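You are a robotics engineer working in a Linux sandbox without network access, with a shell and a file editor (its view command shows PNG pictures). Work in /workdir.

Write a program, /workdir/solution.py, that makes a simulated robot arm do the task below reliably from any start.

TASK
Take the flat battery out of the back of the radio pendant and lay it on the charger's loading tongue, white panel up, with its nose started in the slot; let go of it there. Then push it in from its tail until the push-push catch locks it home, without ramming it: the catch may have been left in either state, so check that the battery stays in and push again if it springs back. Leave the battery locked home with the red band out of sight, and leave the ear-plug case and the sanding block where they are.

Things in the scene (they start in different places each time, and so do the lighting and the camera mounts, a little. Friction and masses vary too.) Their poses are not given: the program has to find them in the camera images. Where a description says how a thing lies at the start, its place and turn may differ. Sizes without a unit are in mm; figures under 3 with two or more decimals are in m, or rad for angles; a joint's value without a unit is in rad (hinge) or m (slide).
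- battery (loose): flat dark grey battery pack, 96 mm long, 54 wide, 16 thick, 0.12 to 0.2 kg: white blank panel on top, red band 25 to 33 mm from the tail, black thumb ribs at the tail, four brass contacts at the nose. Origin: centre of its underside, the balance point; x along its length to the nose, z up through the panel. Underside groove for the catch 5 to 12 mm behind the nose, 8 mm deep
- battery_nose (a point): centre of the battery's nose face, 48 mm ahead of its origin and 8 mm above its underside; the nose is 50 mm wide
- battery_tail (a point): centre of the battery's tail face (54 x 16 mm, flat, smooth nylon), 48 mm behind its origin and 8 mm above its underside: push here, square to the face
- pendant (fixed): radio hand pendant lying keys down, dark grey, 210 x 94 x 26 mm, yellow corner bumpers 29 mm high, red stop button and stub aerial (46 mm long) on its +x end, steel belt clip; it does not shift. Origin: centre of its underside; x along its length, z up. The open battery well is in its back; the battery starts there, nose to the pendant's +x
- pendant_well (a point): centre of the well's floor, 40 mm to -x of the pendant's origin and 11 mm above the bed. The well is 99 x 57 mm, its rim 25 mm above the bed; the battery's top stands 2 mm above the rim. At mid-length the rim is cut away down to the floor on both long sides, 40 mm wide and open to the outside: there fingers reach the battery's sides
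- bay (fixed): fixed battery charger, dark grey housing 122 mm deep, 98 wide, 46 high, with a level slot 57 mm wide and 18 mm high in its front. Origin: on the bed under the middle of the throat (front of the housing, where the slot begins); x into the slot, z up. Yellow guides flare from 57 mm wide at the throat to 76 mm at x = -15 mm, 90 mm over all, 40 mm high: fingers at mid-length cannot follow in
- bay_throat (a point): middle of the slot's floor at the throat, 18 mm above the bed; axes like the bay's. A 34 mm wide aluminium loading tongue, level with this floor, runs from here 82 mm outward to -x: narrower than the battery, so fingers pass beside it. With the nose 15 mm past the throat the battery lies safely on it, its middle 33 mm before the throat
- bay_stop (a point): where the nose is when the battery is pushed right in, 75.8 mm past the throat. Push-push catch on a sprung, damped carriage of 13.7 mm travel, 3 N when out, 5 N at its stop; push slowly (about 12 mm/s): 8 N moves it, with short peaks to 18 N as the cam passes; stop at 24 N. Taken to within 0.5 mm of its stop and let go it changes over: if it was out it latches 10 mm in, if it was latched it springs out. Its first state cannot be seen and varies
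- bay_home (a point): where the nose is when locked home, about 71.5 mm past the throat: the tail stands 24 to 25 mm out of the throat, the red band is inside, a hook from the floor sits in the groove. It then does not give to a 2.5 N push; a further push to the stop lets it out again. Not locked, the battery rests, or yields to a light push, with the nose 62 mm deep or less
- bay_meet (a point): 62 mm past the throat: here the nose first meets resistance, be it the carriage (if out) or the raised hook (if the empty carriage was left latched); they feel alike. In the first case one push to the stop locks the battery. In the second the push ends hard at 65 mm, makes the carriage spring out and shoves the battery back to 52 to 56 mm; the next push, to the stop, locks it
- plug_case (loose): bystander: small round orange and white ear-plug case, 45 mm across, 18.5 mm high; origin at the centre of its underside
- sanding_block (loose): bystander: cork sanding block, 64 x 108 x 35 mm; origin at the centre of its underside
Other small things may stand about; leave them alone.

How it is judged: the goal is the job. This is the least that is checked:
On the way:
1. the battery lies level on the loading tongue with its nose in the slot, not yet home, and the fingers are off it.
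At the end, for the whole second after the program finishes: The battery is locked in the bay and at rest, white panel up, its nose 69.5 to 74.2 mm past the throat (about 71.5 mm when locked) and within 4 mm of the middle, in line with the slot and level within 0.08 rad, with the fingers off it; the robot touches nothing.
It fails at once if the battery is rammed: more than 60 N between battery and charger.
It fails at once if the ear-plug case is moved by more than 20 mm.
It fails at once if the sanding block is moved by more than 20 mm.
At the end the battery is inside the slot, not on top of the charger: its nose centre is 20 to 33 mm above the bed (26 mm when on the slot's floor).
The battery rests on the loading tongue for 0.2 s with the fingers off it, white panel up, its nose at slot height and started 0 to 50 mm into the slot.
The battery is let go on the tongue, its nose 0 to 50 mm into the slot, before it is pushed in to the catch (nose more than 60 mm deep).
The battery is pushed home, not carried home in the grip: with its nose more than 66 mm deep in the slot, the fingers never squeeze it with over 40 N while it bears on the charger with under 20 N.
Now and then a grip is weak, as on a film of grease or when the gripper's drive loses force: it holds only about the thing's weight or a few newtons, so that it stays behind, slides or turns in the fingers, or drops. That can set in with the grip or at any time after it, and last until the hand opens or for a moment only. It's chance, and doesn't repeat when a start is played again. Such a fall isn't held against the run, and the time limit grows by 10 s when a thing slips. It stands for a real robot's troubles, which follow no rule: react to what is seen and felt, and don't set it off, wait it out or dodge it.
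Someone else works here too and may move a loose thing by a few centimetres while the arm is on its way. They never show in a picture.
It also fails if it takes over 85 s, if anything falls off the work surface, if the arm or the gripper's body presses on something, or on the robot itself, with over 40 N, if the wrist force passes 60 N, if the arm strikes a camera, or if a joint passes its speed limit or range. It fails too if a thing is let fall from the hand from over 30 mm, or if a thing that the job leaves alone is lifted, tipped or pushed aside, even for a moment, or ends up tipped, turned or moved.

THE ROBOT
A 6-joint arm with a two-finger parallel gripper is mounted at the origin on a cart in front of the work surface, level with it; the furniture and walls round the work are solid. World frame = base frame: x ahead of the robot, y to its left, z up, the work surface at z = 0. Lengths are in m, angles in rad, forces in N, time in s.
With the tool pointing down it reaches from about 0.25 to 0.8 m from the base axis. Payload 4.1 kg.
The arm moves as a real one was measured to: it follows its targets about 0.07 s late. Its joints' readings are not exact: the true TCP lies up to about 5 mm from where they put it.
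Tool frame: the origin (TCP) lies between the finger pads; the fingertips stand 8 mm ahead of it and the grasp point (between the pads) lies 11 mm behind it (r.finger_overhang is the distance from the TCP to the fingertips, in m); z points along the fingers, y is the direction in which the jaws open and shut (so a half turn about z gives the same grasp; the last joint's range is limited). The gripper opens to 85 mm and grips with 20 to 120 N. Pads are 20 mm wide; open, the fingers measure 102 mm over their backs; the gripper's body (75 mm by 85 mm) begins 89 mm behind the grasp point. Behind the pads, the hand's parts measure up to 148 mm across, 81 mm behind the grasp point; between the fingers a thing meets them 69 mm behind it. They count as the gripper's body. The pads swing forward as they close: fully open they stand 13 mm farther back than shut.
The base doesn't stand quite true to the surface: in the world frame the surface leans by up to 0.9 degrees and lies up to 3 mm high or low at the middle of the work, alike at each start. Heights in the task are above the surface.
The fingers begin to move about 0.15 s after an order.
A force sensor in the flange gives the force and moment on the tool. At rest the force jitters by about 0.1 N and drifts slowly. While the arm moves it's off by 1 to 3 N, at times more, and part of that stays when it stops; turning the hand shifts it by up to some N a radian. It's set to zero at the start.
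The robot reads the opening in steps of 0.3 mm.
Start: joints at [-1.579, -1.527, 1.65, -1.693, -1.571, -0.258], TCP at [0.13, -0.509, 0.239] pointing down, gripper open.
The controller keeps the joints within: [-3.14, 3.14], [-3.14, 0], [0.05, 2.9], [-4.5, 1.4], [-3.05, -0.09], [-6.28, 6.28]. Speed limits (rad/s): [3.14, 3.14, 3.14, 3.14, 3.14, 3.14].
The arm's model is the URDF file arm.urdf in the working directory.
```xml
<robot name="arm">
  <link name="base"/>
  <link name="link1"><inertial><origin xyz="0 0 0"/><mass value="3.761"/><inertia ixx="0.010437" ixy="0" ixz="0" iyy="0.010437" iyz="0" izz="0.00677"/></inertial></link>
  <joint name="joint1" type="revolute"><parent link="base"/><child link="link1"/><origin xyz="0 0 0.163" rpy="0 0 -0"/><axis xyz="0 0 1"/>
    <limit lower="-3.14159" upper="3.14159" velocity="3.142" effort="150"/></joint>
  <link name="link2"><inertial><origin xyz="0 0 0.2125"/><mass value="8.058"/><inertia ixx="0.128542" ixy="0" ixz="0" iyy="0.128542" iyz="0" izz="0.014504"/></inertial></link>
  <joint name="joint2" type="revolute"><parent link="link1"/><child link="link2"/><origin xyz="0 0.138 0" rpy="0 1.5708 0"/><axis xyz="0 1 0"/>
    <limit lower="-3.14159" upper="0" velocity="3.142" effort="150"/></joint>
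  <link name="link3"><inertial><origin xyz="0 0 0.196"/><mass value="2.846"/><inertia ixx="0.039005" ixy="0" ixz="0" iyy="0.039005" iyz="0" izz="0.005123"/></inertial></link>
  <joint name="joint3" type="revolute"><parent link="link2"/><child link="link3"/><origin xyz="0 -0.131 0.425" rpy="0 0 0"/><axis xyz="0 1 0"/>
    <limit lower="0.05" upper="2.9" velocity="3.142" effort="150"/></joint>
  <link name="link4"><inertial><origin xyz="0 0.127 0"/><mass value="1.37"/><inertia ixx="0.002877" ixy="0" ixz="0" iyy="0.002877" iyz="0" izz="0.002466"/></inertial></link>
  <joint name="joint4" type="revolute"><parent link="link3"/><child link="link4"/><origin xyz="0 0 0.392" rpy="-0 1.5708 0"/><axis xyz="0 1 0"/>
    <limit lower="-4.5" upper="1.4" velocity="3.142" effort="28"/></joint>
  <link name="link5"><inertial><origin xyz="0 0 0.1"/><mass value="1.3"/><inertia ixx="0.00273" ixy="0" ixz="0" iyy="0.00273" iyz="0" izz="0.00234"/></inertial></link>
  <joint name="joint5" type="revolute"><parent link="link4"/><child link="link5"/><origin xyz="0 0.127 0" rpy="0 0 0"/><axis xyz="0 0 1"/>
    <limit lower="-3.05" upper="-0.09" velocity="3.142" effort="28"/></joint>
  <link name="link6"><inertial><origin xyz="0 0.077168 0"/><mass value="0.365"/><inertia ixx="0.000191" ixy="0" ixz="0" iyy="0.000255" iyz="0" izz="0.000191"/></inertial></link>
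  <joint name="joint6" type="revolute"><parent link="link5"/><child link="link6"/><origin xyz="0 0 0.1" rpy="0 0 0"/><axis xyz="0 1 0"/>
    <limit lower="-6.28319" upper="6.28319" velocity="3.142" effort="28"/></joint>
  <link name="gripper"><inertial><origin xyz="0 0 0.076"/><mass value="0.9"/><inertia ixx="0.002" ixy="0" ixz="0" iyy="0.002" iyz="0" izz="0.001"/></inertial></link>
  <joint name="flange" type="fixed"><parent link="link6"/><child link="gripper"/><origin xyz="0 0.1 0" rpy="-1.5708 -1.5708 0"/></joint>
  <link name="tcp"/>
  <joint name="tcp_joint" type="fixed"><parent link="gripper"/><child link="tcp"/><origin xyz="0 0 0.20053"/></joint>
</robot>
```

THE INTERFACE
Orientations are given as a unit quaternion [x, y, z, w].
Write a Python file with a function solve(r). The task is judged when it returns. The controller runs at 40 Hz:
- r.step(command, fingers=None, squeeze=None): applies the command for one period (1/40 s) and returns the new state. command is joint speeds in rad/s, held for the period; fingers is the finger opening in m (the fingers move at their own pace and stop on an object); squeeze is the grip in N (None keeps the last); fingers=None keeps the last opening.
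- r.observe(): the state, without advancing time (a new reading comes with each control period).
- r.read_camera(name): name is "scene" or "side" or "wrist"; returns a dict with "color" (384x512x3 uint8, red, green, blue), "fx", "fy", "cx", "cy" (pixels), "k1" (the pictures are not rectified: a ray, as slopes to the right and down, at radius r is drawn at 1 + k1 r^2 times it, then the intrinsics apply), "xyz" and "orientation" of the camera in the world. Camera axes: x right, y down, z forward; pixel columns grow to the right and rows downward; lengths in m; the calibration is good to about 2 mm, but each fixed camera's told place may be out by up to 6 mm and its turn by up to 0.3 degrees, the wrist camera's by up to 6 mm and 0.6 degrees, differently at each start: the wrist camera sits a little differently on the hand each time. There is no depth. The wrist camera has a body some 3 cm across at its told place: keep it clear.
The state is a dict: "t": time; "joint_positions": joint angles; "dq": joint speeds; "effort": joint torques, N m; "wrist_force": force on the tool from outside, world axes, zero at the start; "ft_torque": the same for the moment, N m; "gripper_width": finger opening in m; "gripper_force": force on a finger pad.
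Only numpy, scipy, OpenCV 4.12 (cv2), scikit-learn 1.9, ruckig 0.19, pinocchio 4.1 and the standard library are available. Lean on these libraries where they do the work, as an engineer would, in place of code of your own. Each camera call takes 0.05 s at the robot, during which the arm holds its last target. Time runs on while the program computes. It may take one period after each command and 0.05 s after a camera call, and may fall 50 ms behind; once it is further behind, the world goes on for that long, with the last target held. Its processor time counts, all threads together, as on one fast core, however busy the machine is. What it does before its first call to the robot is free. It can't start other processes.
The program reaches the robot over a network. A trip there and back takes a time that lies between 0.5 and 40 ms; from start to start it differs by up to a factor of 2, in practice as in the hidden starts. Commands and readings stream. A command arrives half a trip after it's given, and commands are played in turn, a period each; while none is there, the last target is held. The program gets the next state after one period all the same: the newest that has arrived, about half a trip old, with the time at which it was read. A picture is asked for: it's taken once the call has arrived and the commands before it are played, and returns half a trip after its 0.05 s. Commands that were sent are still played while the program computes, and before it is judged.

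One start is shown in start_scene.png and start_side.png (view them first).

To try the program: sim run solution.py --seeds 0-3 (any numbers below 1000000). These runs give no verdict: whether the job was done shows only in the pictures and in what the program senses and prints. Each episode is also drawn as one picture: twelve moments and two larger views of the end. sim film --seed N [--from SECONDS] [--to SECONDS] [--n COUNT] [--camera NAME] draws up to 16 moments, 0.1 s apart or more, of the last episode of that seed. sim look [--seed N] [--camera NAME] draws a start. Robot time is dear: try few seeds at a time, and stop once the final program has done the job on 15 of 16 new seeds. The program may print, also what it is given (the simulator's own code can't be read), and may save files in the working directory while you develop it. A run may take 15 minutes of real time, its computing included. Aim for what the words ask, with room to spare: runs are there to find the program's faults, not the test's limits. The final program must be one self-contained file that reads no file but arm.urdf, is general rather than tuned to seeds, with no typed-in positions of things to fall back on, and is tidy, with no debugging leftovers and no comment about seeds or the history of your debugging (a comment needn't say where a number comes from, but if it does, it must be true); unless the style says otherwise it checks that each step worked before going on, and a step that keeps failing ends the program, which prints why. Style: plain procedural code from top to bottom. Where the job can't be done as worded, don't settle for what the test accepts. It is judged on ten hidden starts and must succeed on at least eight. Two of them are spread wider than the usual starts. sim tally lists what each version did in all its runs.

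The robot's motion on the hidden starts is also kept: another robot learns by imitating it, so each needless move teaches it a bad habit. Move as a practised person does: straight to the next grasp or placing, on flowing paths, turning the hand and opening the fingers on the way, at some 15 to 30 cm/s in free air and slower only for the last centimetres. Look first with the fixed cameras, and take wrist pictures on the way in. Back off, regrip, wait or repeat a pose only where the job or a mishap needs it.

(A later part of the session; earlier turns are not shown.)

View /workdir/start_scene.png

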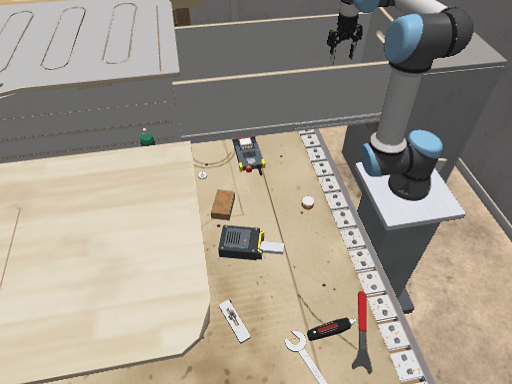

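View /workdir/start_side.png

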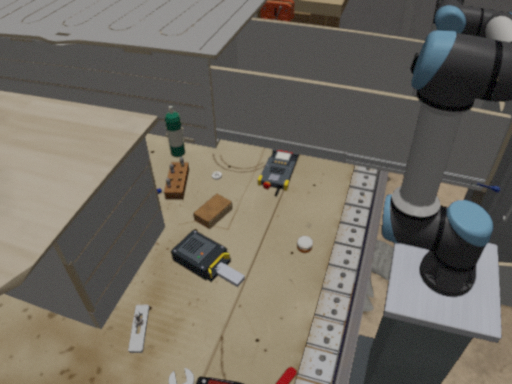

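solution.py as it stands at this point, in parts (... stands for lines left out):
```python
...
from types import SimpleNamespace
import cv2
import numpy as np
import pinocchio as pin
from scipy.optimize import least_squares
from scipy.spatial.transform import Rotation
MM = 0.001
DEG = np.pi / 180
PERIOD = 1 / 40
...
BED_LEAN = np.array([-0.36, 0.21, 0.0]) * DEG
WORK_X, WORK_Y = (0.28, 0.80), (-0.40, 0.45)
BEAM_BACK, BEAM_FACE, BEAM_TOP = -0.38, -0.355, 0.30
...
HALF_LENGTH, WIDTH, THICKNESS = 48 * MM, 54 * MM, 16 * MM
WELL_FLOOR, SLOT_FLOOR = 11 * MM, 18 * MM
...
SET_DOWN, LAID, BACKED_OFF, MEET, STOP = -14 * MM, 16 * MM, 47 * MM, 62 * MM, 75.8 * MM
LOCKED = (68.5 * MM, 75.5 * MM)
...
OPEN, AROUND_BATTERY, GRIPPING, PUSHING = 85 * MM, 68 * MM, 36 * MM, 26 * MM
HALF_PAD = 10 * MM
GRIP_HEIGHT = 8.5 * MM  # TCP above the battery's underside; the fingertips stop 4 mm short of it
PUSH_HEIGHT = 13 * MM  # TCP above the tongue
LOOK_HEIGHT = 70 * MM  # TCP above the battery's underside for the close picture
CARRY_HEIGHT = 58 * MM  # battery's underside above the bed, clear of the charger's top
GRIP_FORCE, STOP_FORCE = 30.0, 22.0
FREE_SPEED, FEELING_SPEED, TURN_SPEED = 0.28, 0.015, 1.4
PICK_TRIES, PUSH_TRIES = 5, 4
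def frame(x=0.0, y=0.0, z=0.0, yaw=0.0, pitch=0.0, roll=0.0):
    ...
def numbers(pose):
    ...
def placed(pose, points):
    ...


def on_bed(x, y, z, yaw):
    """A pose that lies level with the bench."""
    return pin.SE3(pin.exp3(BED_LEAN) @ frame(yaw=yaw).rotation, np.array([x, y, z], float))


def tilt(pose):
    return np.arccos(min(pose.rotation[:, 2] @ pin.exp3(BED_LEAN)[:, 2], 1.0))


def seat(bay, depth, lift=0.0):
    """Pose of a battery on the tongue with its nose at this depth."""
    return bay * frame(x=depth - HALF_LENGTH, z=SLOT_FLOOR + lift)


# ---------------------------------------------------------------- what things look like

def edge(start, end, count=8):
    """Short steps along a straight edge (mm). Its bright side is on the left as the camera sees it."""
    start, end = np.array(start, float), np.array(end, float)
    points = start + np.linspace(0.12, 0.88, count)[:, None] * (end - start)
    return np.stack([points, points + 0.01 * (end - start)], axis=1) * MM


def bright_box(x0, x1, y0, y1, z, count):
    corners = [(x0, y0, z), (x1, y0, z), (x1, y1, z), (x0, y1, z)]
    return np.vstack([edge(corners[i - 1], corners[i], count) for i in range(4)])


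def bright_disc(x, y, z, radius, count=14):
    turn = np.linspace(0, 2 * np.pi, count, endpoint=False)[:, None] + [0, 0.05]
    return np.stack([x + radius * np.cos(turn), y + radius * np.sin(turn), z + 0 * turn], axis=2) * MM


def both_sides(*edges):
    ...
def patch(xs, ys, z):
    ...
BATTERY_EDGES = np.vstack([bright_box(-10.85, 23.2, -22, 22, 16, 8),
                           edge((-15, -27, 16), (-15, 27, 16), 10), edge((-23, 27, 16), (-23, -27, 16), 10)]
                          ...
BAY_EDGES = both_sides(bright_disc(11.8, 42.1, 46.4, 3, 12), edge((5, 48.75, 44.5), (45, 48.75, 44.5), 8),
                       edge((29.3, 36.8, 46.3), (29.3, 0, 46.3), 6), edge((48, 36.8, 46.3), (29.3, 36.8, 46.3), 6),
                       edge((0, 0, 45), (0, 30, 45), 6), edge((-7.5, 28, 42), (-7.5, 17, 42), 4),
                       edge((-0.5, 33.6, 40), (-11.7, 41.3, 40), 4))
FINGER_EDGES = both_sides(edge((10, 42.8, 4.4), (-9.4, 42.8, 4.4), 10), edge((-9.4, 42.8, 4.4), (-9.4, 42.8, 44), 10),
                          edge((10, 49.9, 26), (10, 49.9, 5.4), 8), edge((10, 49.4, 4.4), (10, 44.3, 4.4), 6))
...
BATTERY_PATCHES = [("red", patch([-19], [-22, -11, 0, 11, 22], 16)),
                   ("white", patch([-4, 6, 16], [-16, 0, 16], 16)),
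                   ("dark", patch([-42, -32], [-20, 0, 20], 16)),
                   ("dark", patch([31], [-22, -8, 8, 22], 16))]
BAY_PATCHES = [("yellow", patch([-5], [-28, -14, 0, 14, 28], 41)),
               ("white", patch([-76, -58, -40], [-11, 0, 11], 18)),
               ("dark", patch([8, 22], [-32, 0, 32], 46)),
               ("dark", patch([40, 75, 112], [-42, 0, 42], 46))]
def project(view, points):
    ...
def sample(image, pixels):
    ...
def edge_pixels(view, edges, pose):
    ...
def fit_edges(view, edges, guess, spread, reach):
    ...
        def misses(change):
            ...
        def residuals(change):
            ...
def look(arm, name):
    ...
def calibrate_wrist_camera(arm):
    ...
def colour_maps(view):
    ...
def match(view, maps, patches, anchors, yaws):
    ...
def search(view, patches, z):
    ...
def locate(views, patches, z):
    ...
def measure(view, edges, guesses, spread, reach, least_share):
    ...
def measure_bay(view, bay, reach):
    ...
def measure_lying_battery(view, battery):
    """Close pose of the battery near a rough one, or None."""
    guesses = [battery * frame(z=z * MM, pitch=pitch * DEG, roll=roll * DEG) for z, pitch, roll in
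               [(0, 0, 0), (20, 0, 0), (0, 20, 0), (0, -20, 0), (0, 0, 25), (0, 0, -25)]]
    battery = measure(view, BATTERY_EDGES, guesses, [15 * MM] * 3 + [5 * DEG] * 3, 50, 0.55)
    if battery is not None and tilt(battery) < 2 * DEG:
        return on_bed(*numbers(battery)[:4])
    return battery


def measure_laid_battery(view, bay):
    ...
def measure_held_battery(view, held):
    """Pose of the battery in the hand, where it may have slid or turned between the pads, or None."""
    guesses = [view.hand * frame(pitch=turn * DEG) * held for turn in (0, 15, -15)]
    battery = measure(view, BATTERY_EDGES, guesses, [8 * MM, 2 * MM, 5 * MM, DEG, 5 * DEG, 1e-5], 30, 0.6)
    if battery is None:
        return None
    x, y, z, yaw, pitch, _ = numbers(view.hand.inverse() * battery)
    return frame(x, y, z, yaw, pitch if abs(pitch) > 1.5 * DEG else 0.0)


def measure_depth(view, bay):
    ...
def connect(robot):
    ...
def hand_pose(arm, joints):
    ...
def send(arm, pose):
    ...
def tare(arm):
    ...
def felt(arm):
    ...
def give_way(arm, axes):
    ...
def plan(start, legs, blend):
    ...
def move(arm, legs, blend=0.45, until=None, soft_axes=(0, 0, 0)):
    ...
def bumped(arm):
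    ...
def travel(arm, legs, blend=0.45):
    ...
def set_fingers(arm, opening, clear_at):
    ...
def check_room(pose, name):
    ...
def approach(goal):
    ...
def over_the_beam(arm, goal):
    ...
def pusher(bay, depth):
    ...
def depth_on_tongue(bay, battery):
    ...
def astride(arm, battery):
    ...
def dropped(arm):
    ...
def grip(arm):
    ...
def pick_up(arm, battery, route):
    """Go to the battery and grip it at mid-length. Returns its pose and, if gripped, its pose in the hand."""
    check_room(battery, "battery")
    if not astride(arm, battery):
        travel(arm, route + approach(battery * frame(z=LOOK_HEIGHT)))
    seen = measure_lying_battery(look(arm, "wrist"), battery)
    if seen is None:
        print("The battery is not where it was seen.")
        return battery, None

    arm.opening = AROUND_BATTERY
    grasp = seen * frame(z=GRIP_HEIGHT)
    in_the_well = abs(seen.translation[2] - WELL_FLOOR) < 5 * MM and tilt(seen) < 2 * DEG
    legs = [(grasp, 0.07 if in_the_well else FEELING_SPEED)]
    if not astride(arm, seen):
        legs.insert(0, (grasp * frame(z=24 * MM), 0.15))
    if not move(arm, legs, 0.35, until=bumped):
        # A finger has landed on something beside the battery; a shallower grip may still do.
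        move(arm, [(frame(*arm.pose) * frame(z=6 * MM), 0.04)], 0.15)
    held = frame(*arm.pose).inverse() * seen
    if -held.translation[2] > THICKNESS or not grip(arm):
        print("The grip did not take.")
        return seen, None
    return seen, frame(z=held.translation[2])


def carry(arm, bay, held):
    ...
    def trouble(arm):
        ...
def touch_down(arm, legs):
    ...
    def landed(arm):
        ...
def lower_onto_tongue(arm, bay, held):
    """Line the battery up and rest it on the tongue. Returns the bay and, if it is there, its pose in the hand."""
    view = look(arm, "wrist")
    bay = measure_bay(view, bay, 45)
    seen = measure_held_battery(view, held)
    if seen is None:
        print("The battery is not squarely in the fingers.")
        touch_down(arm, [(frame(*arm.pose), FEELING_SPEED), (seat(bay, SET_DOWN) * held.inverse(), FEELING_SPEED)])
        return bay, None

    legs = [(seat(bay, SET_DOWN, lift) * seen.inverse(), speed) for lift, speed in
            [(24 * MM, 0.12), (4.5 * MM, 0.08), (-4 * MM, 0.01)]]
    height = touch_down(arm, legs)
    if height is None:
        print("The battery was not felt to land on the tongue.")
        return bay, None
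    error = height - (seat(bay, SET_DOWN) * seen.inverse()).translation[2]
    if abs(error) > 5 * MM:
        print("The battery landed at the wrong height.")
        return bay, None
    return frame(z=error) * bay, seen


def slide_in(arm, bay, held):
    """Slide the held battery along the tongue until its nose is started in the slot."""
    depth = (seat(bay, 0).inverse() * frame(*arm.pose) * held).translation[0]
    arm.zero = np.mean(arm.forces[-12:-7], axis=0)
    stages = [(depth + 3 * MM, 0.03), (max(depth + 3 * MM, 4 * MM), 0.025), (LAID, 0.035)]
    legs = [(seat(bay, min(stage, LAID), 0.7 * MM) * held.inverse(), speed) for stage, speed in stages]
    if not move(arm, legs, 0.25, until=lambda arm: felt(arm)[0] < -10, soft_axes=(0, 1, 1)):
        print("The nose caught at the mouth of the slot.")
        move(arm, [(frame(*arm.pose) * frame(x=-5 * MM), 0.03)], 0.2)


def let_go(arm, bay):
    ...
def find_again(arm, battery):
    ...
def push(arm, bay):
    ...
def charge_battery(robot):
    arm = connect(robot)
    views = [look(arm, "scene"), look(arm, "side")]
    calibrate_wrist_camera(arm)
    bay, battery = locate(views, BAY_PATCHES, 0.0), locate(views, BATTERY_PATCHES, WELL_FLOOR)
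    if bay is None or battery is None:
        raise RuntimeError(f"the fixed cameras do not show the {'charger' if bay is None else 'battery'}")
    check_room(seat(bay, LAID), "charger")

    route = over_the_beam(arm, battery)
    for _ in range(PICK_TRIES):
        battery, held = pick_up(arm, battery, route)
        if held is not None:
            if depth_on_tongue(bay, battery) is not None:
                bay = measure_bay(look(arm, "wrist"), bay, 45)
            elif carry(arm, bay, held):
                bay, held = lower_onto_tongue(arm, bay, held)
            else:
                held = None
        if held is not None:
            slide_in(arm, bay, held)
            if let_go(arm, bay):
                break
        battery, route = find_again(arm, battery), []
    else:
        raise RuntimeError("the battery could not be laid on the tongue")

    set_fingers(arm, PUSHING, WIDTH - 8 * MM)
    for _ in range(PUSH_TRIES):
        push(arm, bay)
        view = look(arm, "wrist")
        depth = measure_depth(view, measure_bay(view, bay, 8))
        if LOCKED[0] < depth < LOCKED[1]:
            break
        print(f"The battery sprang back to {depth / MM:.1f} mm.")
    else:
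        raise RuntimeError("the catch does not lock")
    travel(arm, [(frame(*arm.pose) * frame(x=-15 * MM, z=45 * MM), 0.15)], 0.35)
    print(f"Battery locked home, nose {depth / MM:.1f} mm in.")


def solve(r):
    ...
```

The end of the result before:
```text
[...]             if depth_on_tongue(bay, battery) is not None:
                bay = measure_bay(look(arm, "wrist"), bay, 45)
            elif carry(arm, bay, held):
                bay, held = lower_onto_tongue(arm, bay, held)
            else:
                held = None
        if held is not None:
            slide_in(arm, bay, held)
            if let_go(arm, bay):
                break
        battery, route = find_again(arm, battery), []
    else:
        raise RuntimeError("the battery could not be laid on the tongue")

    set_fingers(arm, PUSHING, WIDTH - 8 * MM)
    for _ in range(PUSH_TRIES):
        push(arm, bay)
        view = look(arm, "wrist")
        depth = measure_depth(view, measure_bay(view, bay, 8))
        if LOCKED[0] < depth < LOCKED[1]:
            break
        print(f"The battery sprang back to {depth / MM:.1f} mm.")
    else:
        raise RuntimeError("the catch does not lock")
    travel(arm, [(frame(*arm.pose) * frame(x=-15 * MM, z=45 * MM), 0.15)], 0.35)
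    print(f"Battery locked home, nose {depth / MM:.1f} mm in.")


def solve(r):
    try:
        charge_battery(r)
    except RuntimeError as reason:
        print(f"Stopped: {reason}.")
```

```bash
cd /workdir; python3 - <<'E'
s=open('solution.py').read()
def rep(a,b,n=1):
    global s
    assert s.count(a)==n,(s.count(a),a);s=s.replace(a,b)
rep("tilt(battery) < 2 * DEG","is_level(battery)")
rep("tilt(seen) < 2 * DEG","is_level(seen)")
rep('''def tilt(pose):
    return np.arccos(min(pose.rotation[:, 2] @ pin.exp3(BED_LEAN)[:, 2], 1.0))
''','''def is_level(pose):
    return pose.rotation[:, 2] @ pin.exp3(BED_LEAN)[:, 2] > np.cos(3 * DEG)
''')
rep("abs(pitch) > 1.5 * DEG","abs(pitch) > 2 * DEG")
rep("bay, 45)","bay, 60)",2)
rep("return frame(z=error) * bay, seen","return bay, frame(z=-error) * seen")
rep("def bright_disc(x, y, z, radius, count=14)","def bright_disc(x, y, z, radius, count)")
rep("def edge(start, end, count=8)","def edge(start, end, count)")
rep('''    """Go to the battery and grip it at mid-length. Returns its pose and, if gripped, its pose in the hand."""''','''    """Go to the battery and grip it at mid-length. Returns its pose, and its pose in the hand or None."""''')
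rep('''Returns the bay and, if it is there, its pose in the hand."""''','''Returns the bay, and its pose in the hand or None."""'''.replace("its pose","the battery's pose"))
rep('''    """Line the battery up and rest it on the tongue. Returns the bay, and the battery's pose in the hand or None."""''','''    """Line the battery up and rest it on the tongue. Returns the bay, and the pose in the hand or None."""''')
rep('''    arm.zero = np.mean(arm.forces[-12:-7], axis=0)
''','''    arm.zero = np.mean(arm.forces[-12:-7], axis=0)  # from just before the contact
''')
rep('''    route = over_the_beam(arm, battery)
''','''    # Move the battery to the tongue; after any mishap, find it and start again from where it lies.
    route = over_the_beam(arm, battery)
''')
rep('''    set_fingers(arm, PUSHING, WIDTH - 8 * MM)
''','''    # Push it home. A catch that was left latched throws it back once, and takes a second push.
    set_fingers(arm, PUSHING, WIDTH - 8 * MM)
''')
open('solution.py','w').write(s)
E
sim run solution.py --seeds 1000-1007
```

```text
seed 1000: ran (19.21 s, 0.07 s of it while the program computed)
  peaks (forces smoothed over 0.04 s; joint_speed as a share of its limit): {'wrist_N': 23.31, 'joint_speed': 0.44}
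  printed:
    Battery laid on the tongue, nose 15.7 mm in.
    The battery sprang back to 53.7 mm.
    Battery locked home, nose 72.1 mm in.
seed 1001: ran (18.77 s, 0.08 s of it while the program computed)
  peaks (forces smoothed over 0.04 s; joint_speed as a share of its limit): {'wrist_N': 23.67, 'joint_speed': 0.22}
  printed:
    Battery laid on the tongue, nose 15.6 mm in.
    The battery sprang back to 53.2 mm.
    Battery locked home, nose 71.8 mm in.
seed 1002: ran (19.92 s, 0.07 s of it while the program computed)
  peaks (forces smoothed over 0.04 s; joint_speed as a share of its limit): {'wrist_N': 24.16, 'joint_speed': 0.47}
  printed:
    The battery did not come away firmly.
    Battery laid on the tongue, nose 15.9 mm in.
    The battery sprang back to 53.5 mm.
    Battery locked home, nose 71.5 mm in.
seed 1003: ran (17.48 s)
  peaks (forces smoothed over 0.04 s; joint_speed as a share of its limit): {'wrist_N': 22.82, 'joint_speed': 0.36}
  printed:
    Battery laid on the tongue, nose 16.1 mm in.
    Battery locked home, nose 71.7 mm in.
seed 1004: ran (19.49 s, 0.06 s of it while the program computed)
  peaks (forces smoothed over 0.04 s; joint_speed as a share of its limit): {'wrist_N': 24.4, 'joint_speed': 0.31}
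  printed:
    Battery laid on the tongue, nose 15.9 mm in.
    The battery sprang back to 53.4 mm.
    Battery locked home, nose 71.7 mm in.
seed 1005: ran (16.95 s, 0.07 s of it while the program computed)
  peaks (forces smoothed over 0.04 s; joint_speed as a share of its limit): {'wrist_N': 23.53, 'joint_speed': 0.2}
  printed:
    Battery laid on the tongue, nose 15.5 mm in.
    Battery locked home, nose 72.2 mm in.
seed 1006: ran (18.74 s)
  peaks (forces smoothed over 0.04 s; joint_speed as a share of its limit): {'wrist_N': 24.1, 'joint_speed': 0.48}
  printed:
    Battery laid on the tongue, nose 15.9 mm in.
    The battery sprang back to 53.5 mm.
    Battery locked home, nose 71.8 mm in.
seed 1007: ran (16.38 s)
  peaks (forces smoothed over 0.04 s; joint_speed as a share of its limit): {'wrist_N': 23.25, 'joint_speed': 0.64}
  printed:
    Battery laid on the tongue, nose 15.8 mm in.
    Battery locked home, nose 71.8 mm in.
seed 1000 drawn, picture: /workdir/pics/film_35_1000.png
seed 1001 drawn, picture: /workdir/pics/film_35_1001.png
seed 1002 drawn, picture: /workdir/pics/film_35_1002.png
seed 1003 drawn, picture: /workdir/pics/film_35_1003.png
seed 1004 drawn, picture: /workdir/pics/film_35_1004.png
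seed 1005 drawn, picture: /workdir/pics/film_35_1005.png
seed 1006 drawn, picture: /workdir/pics/film_35_1006.png
seed 1007 drawn, picture: /workdir/pics/film_35_1007.png
8 run
```

```bash
cd /workdir; sim run solution.py --seeds 1008-1015 | grep -v drawn; python3 - <<'E'
import cv2,glob,numpy as np
for k,R in (('a',range(1000,1008)),('b',range(1008,1016))):
    ims=[]
    for s in R:
        im=cv2.imread(glob.glob(f'pics/film_*_{s}.png')[0]);e=cv2.resize(im[675:],(900,338),interpolation=cv2.INTER_AREA);cv2.putText(e,str(s),(10,50),0,1,(0,0,255),2);ims.append(e)
    cv2.imwrite(f'/tmp/{k}.png',np.vstack([np.hstack(ims[i:i+2]) for i in range(0,8,2)]))
E
sim tally | tail -12
```

View /tmp/a.png

View /tmp/b.png

```text
seed 1008: ran (18.52 s, 0.08 s of it while the program computed)
  peaks (forces smoothed over 0.04 s; joint_speed as a share of its limit): {'wrist_N': 24.99, 'joint_speed': 0.24}
  printed:
    Battery laid on the tongue, nose 15.8 mm in.
    The battery sprang back to 54.2 mm.
    Battery locked home, nose 71.9 mm in.
seed 1009: ran (18.63 s)
  peaks (forces smoothed over 0.04 s; joint_speed as a share of its limit): {'wrist_N': 25.3, 'joint_speed': 0.37}
  printed:
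    Battery laid on the tongue, nose 16.1 mm in.
    The battery sprang back to 53.3 mm.
    Battery locked home, nose 71.6 mm in.
seed 1010: ran (17.92 s, 0.08 s of it while the program computed)
  peaks (forces smoothed over 0.04 s; joint_speed as a share of its limit): {'wrist_N': 23.93, 'joint_speed': 0.51}
  printed:
    Battery laid on the tongue, nose 15.6 mm in.
    The battery sprang back to 54.1 mm.
    Battery locked home, nose 72.1 mm in.
seed 1011: ran (19.38 s, 0.05 s of it while the program computed)
  peaks (forces smoothed over 0.04 s; joint_speed as a share of its limit): {'wrist_N': 23.92, 'joint_speed': 0.51}
  printed:
    Battery laid on the tongue, nose 15.8 mm in.
    The battery sprang back to 54.0 mm.
    Battery locked home, nose 71.9 mm in.
seed 1012: ran (18.33 s)
  peaks (forces smoothed over 0.04 s; joint_speed as a share of its limit): {'wrist_N': 24.0, 'joint_speed': 0.29}
  printed:
    Battery laid on the tongue, nose 15.9 mm in.
    The battery sprang back to 54.2 mm.
    Battery locked home, nose 71.9 mm in.
seed 1013: ran (17.11 s, 0.1 s of it while the program computed)
  peaks (forces smoothed over 0.04 s; joint_speed as a share of its limit): {'wrist_N': 23.73, 'joint_speed': 0.26}
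  printed:
    Battery laid on the tongue, nose 15.7 mm in.
    Battery locked home, nose 71.9 mm in.
seed 1014: ran (19.62 s, 0.08 s of it while the program computed)
  peaks (forces smoothed over 0.04 s; joint_speed as a share of its limit): {'wrist_N': 24.32, 'joint_speed': 0.4}
  printed:
    Battery laid on the tongue, nose 16.0 mm in.
    The battery sprang back to 53.9 mm.
    Battery locked home, nose 71.9 mm in.
seed 1015: ran (19.22 s, 0.07 s of it while the program computed)
  peaks (forces smoothed over 0.04 s; joint_speed as a share of its limit): {'wrist_N': 24.59, 'joint_speed': 0.48}
  printed:
    Battery laid on the tongue, nose 15.9 mm in.
    The battery sprang back to 53.6 mm.
    Battery locked home, nose 72.1 mm in.
8 run
version 1, dev/cap.py: 2 runs, on seeds 0-1; peak wrist force 0 N, highest fall 0 mm, largest shift of a thing to be left alone 0 mm
version 2, dev/explore.py: 1 runs, on seeds 0; peak wrist force 3 N, highest fall 0 mm, largest shift of a thing to be left alone 0 mm
version 3, dev/wall.py: 1 runs, on seeds 0; peak wrist force 2 N, highest fall 0 mm, largest shift of a thing to be left alone 0 mm
version 4, dev/run.py: 2 runs, on seeds 0-1; peak wrist force 10 N, highest fall 0 mm, largest shift of a thing to be left alone 0 mm
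version 5, dev/run.py: 10 runs, on seeds 0-9; peak wrist force 24 N, highest fall 0 mm, largest shift of a thing to be left alone 10 mm
version 6, dev/run.py: 6 runs, on seeds 10-15; peak wrist force 24 N, highest fall 26 mm, largest shift of a thing to be left alone 10 mm
version 7, dev/run.py: 5 runs, on seeds 20-24; peak wrist force 24 N, highest fall 6 mm, largest shift of a thing to be left alone 10 mm
version 8, solution.py as it stands: 16 runs, on seeds 1000-1015; peak wrist force 25 N, highest fall 0 mm, largest shift of a thing to be left alone 10 mm
```

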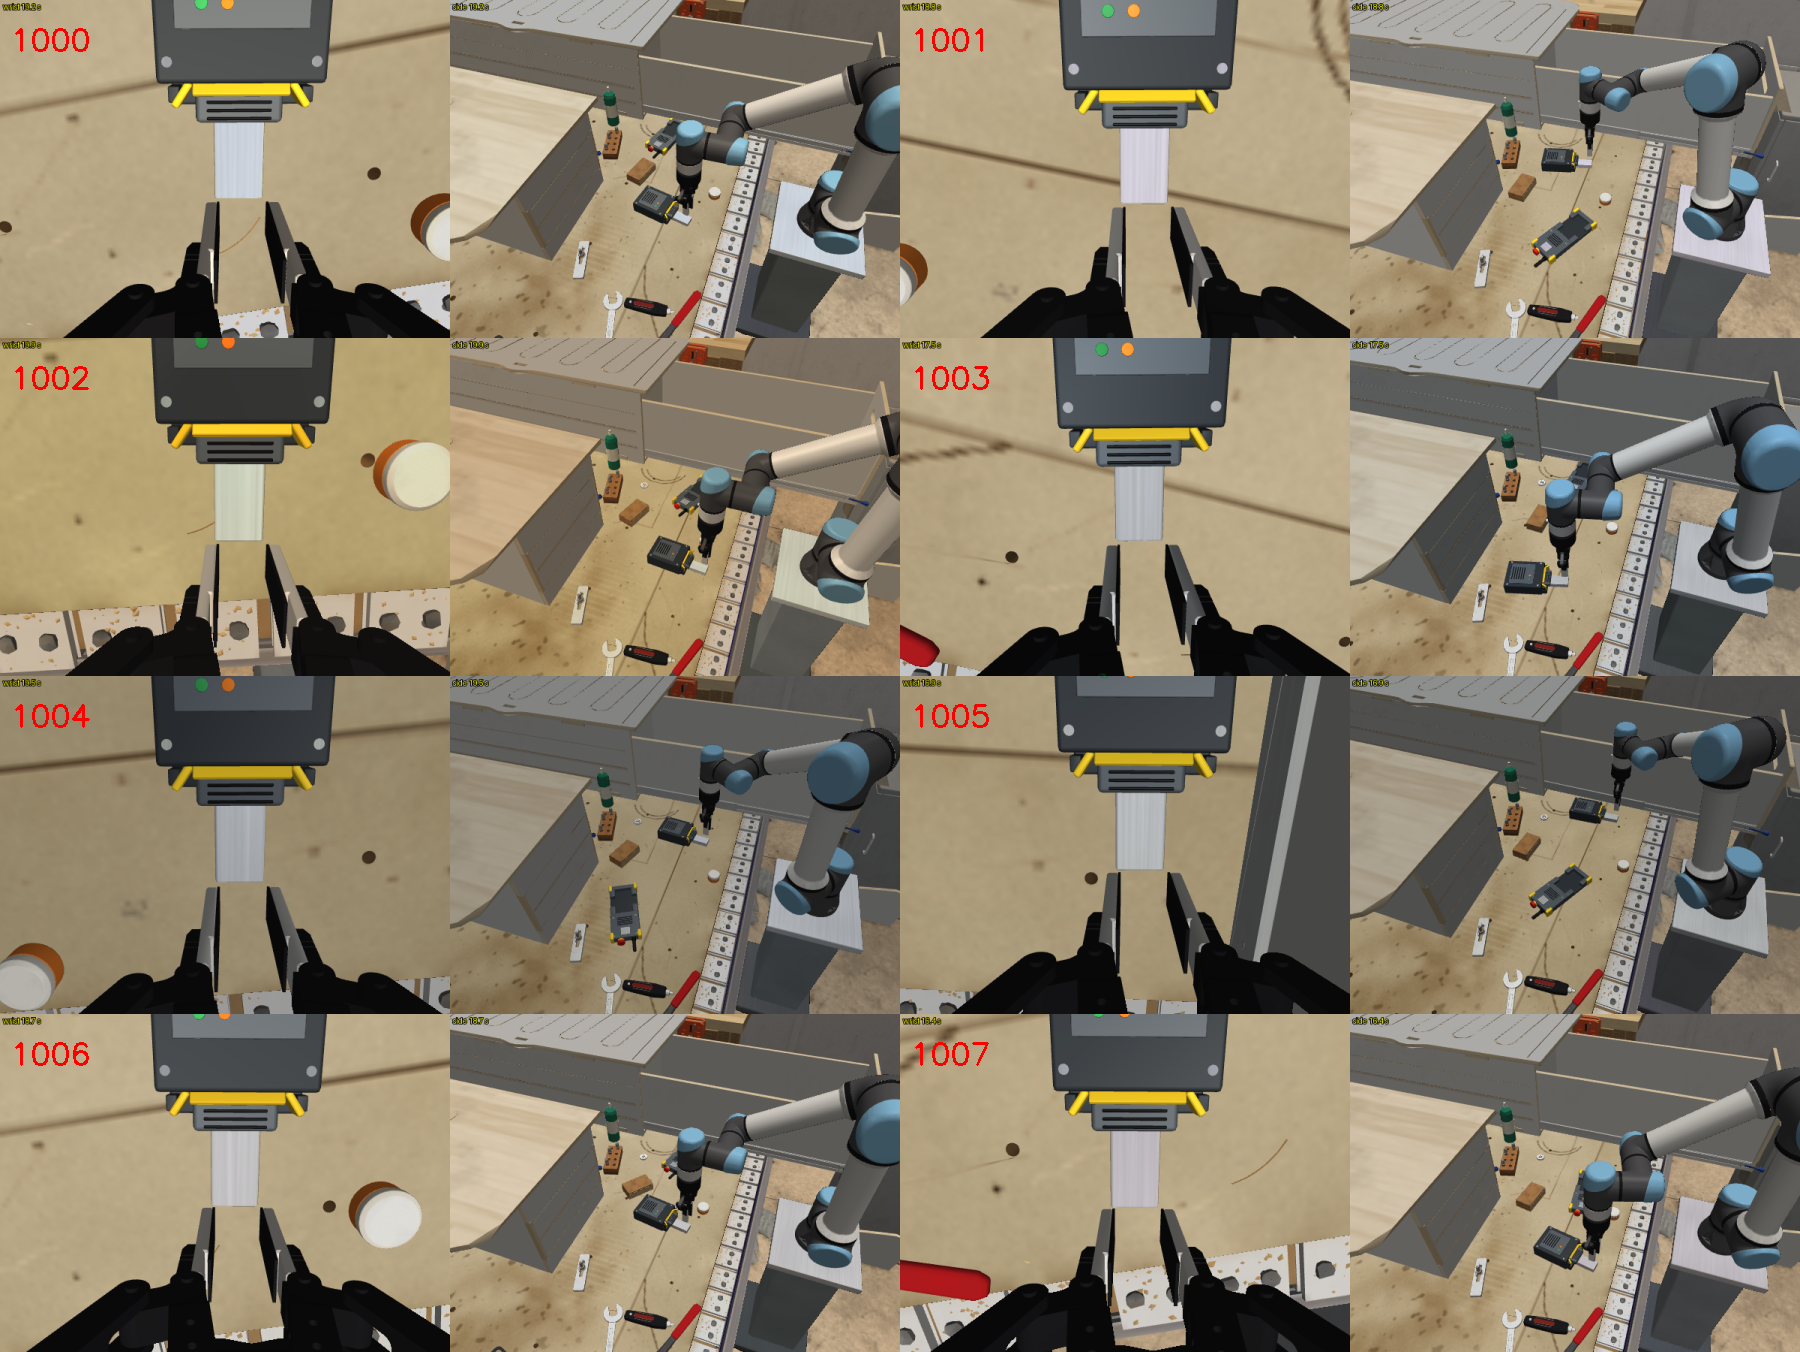

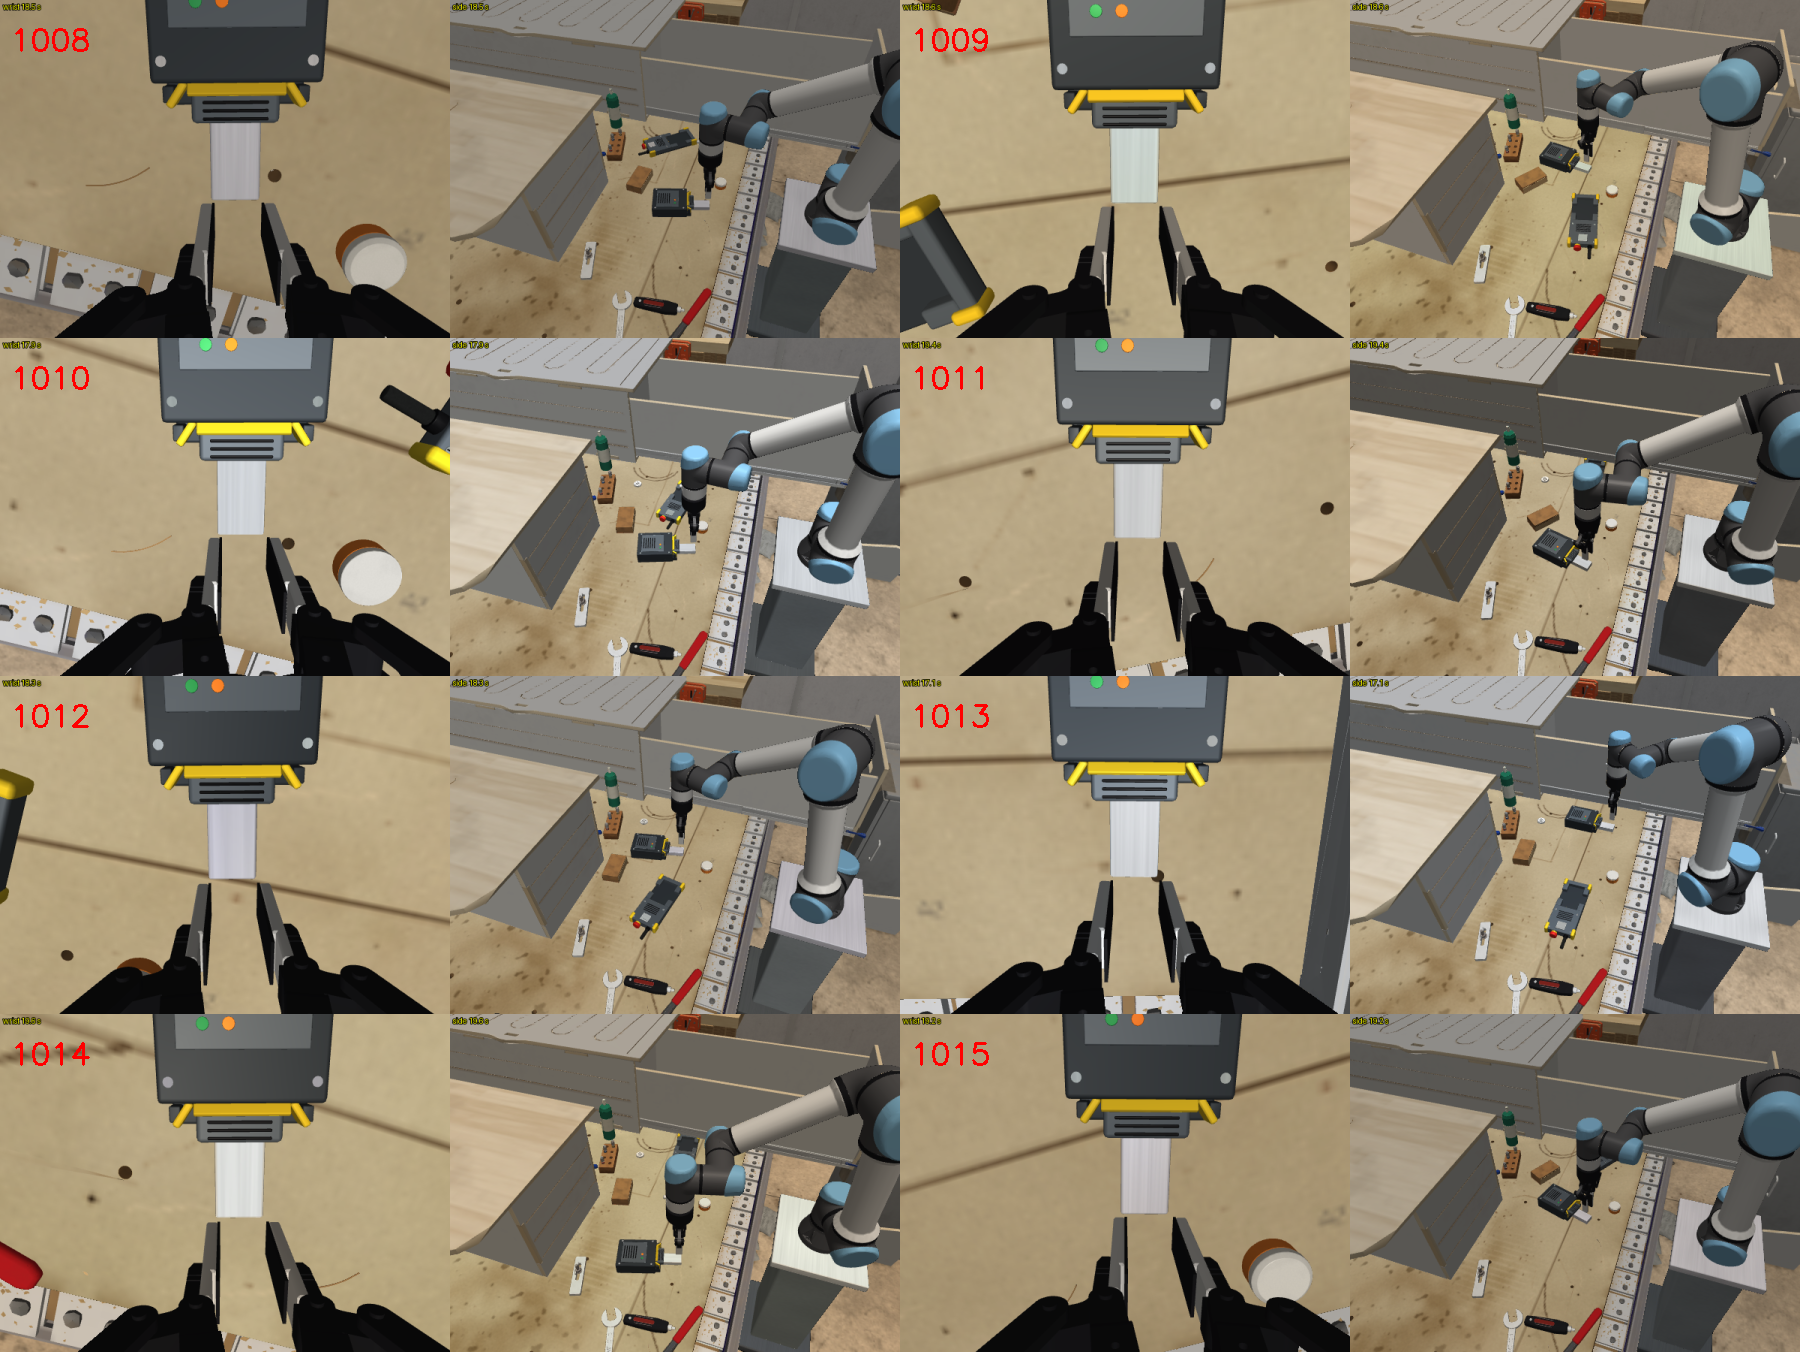

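```bash
cd /workdir; python3 - <<'E'
import cv2,glob,numpy as np
ims=[]
for s in range(1000,1016):
    im=cv2.imread(glob.glob(f'pics/film_*_{s}.png')[0]);a=im[:225,:300];b=im[450:675,900:1200]
    d=np.clip(cv2.absdiff(a,b).astype(int)*4,0,255).astype('u1')
    e=cv2.resize(np.hstack([a[70:215,100:220],d[70:215,100:220]]),None,fx=2,fy=2,interpolation=cv2.INTER_CUBIC);cv2.putText(e,str(s),(5,20),0,.7,(0,0,255),2);ims.append(e)
cv2.imwrite('/tmp/a.png',np.vstack([np.hstack(ims[i:i+4]) for i in range(0,16,4)]))
E
sim tally --help
```

View /tmp/a.png

```text
usage: sim tally [-h] [program]

positional arguments:
  program

options:
  -h, --help  show this help message and exit
```

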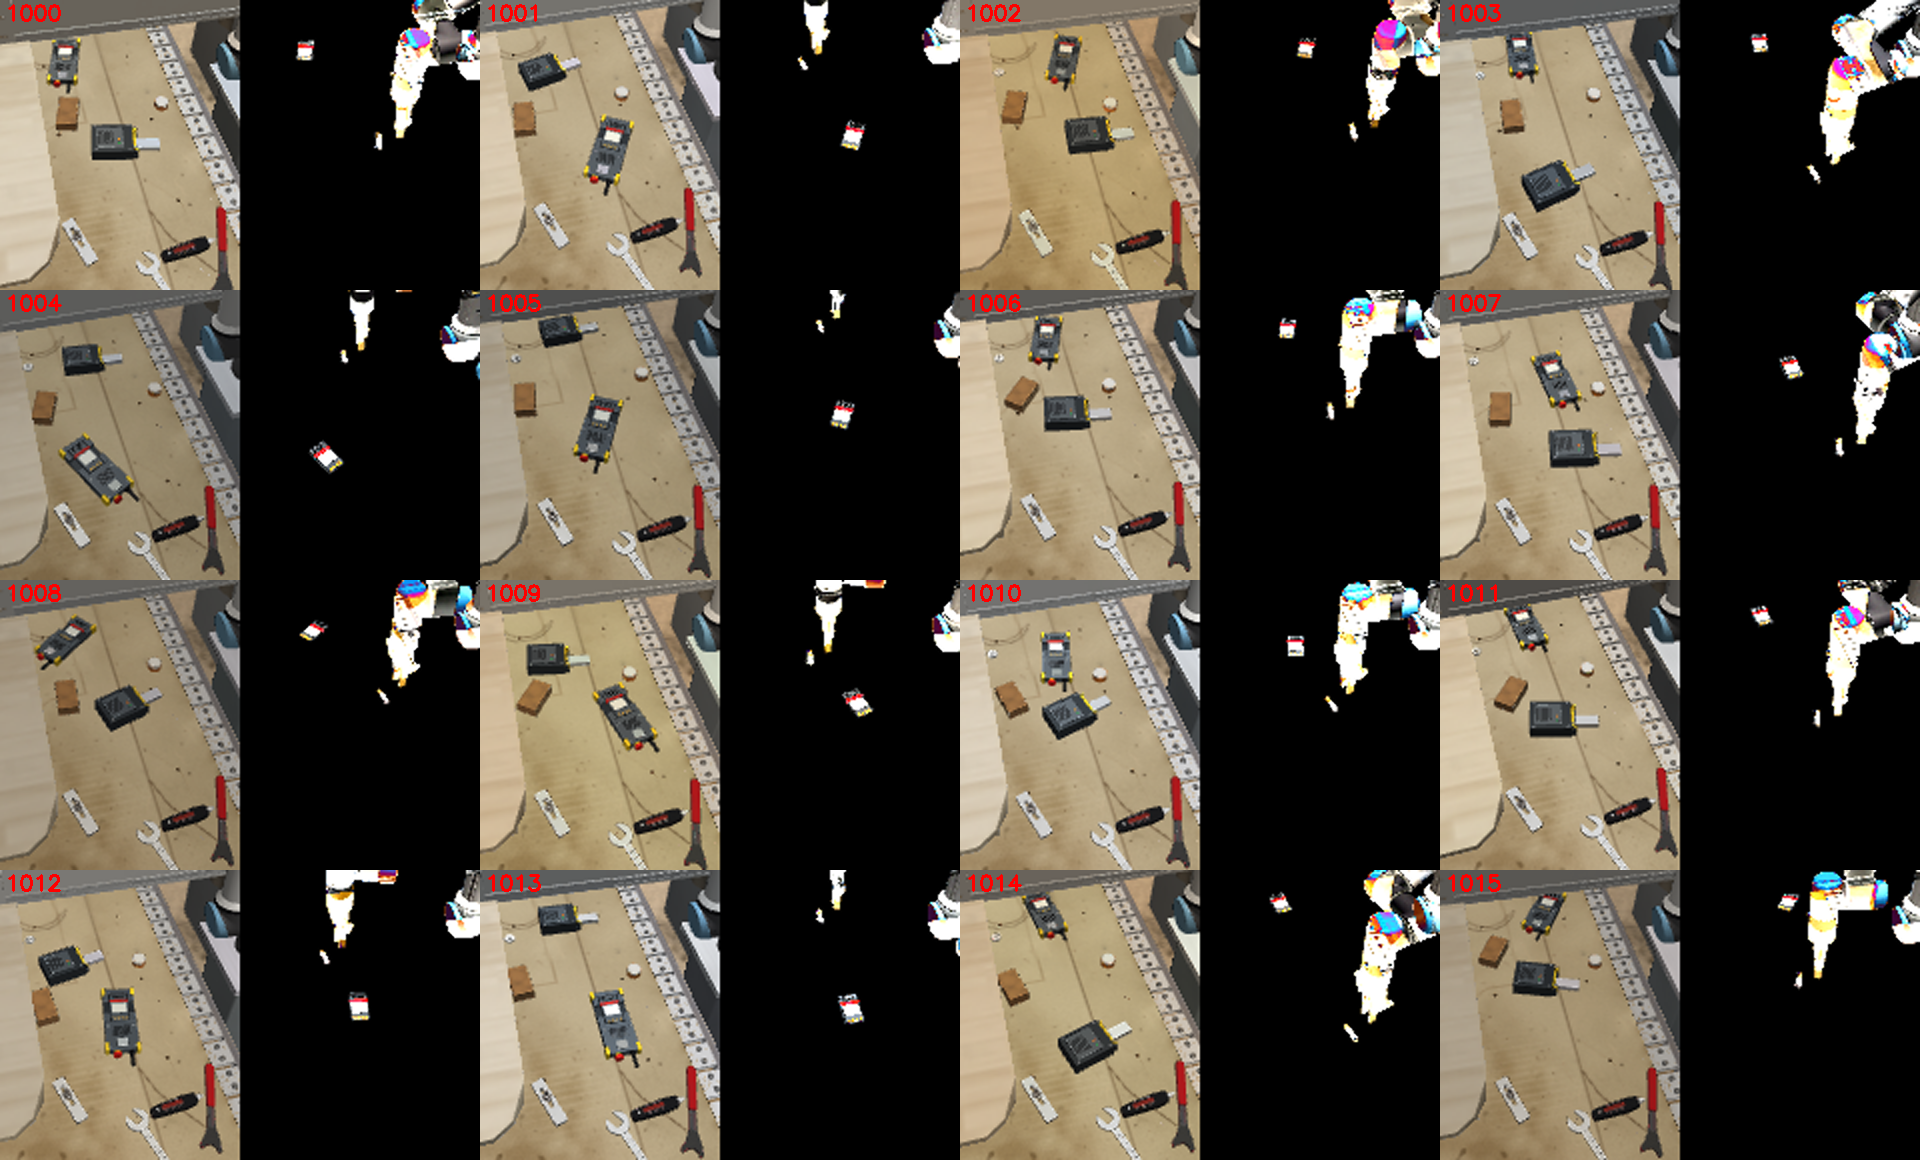

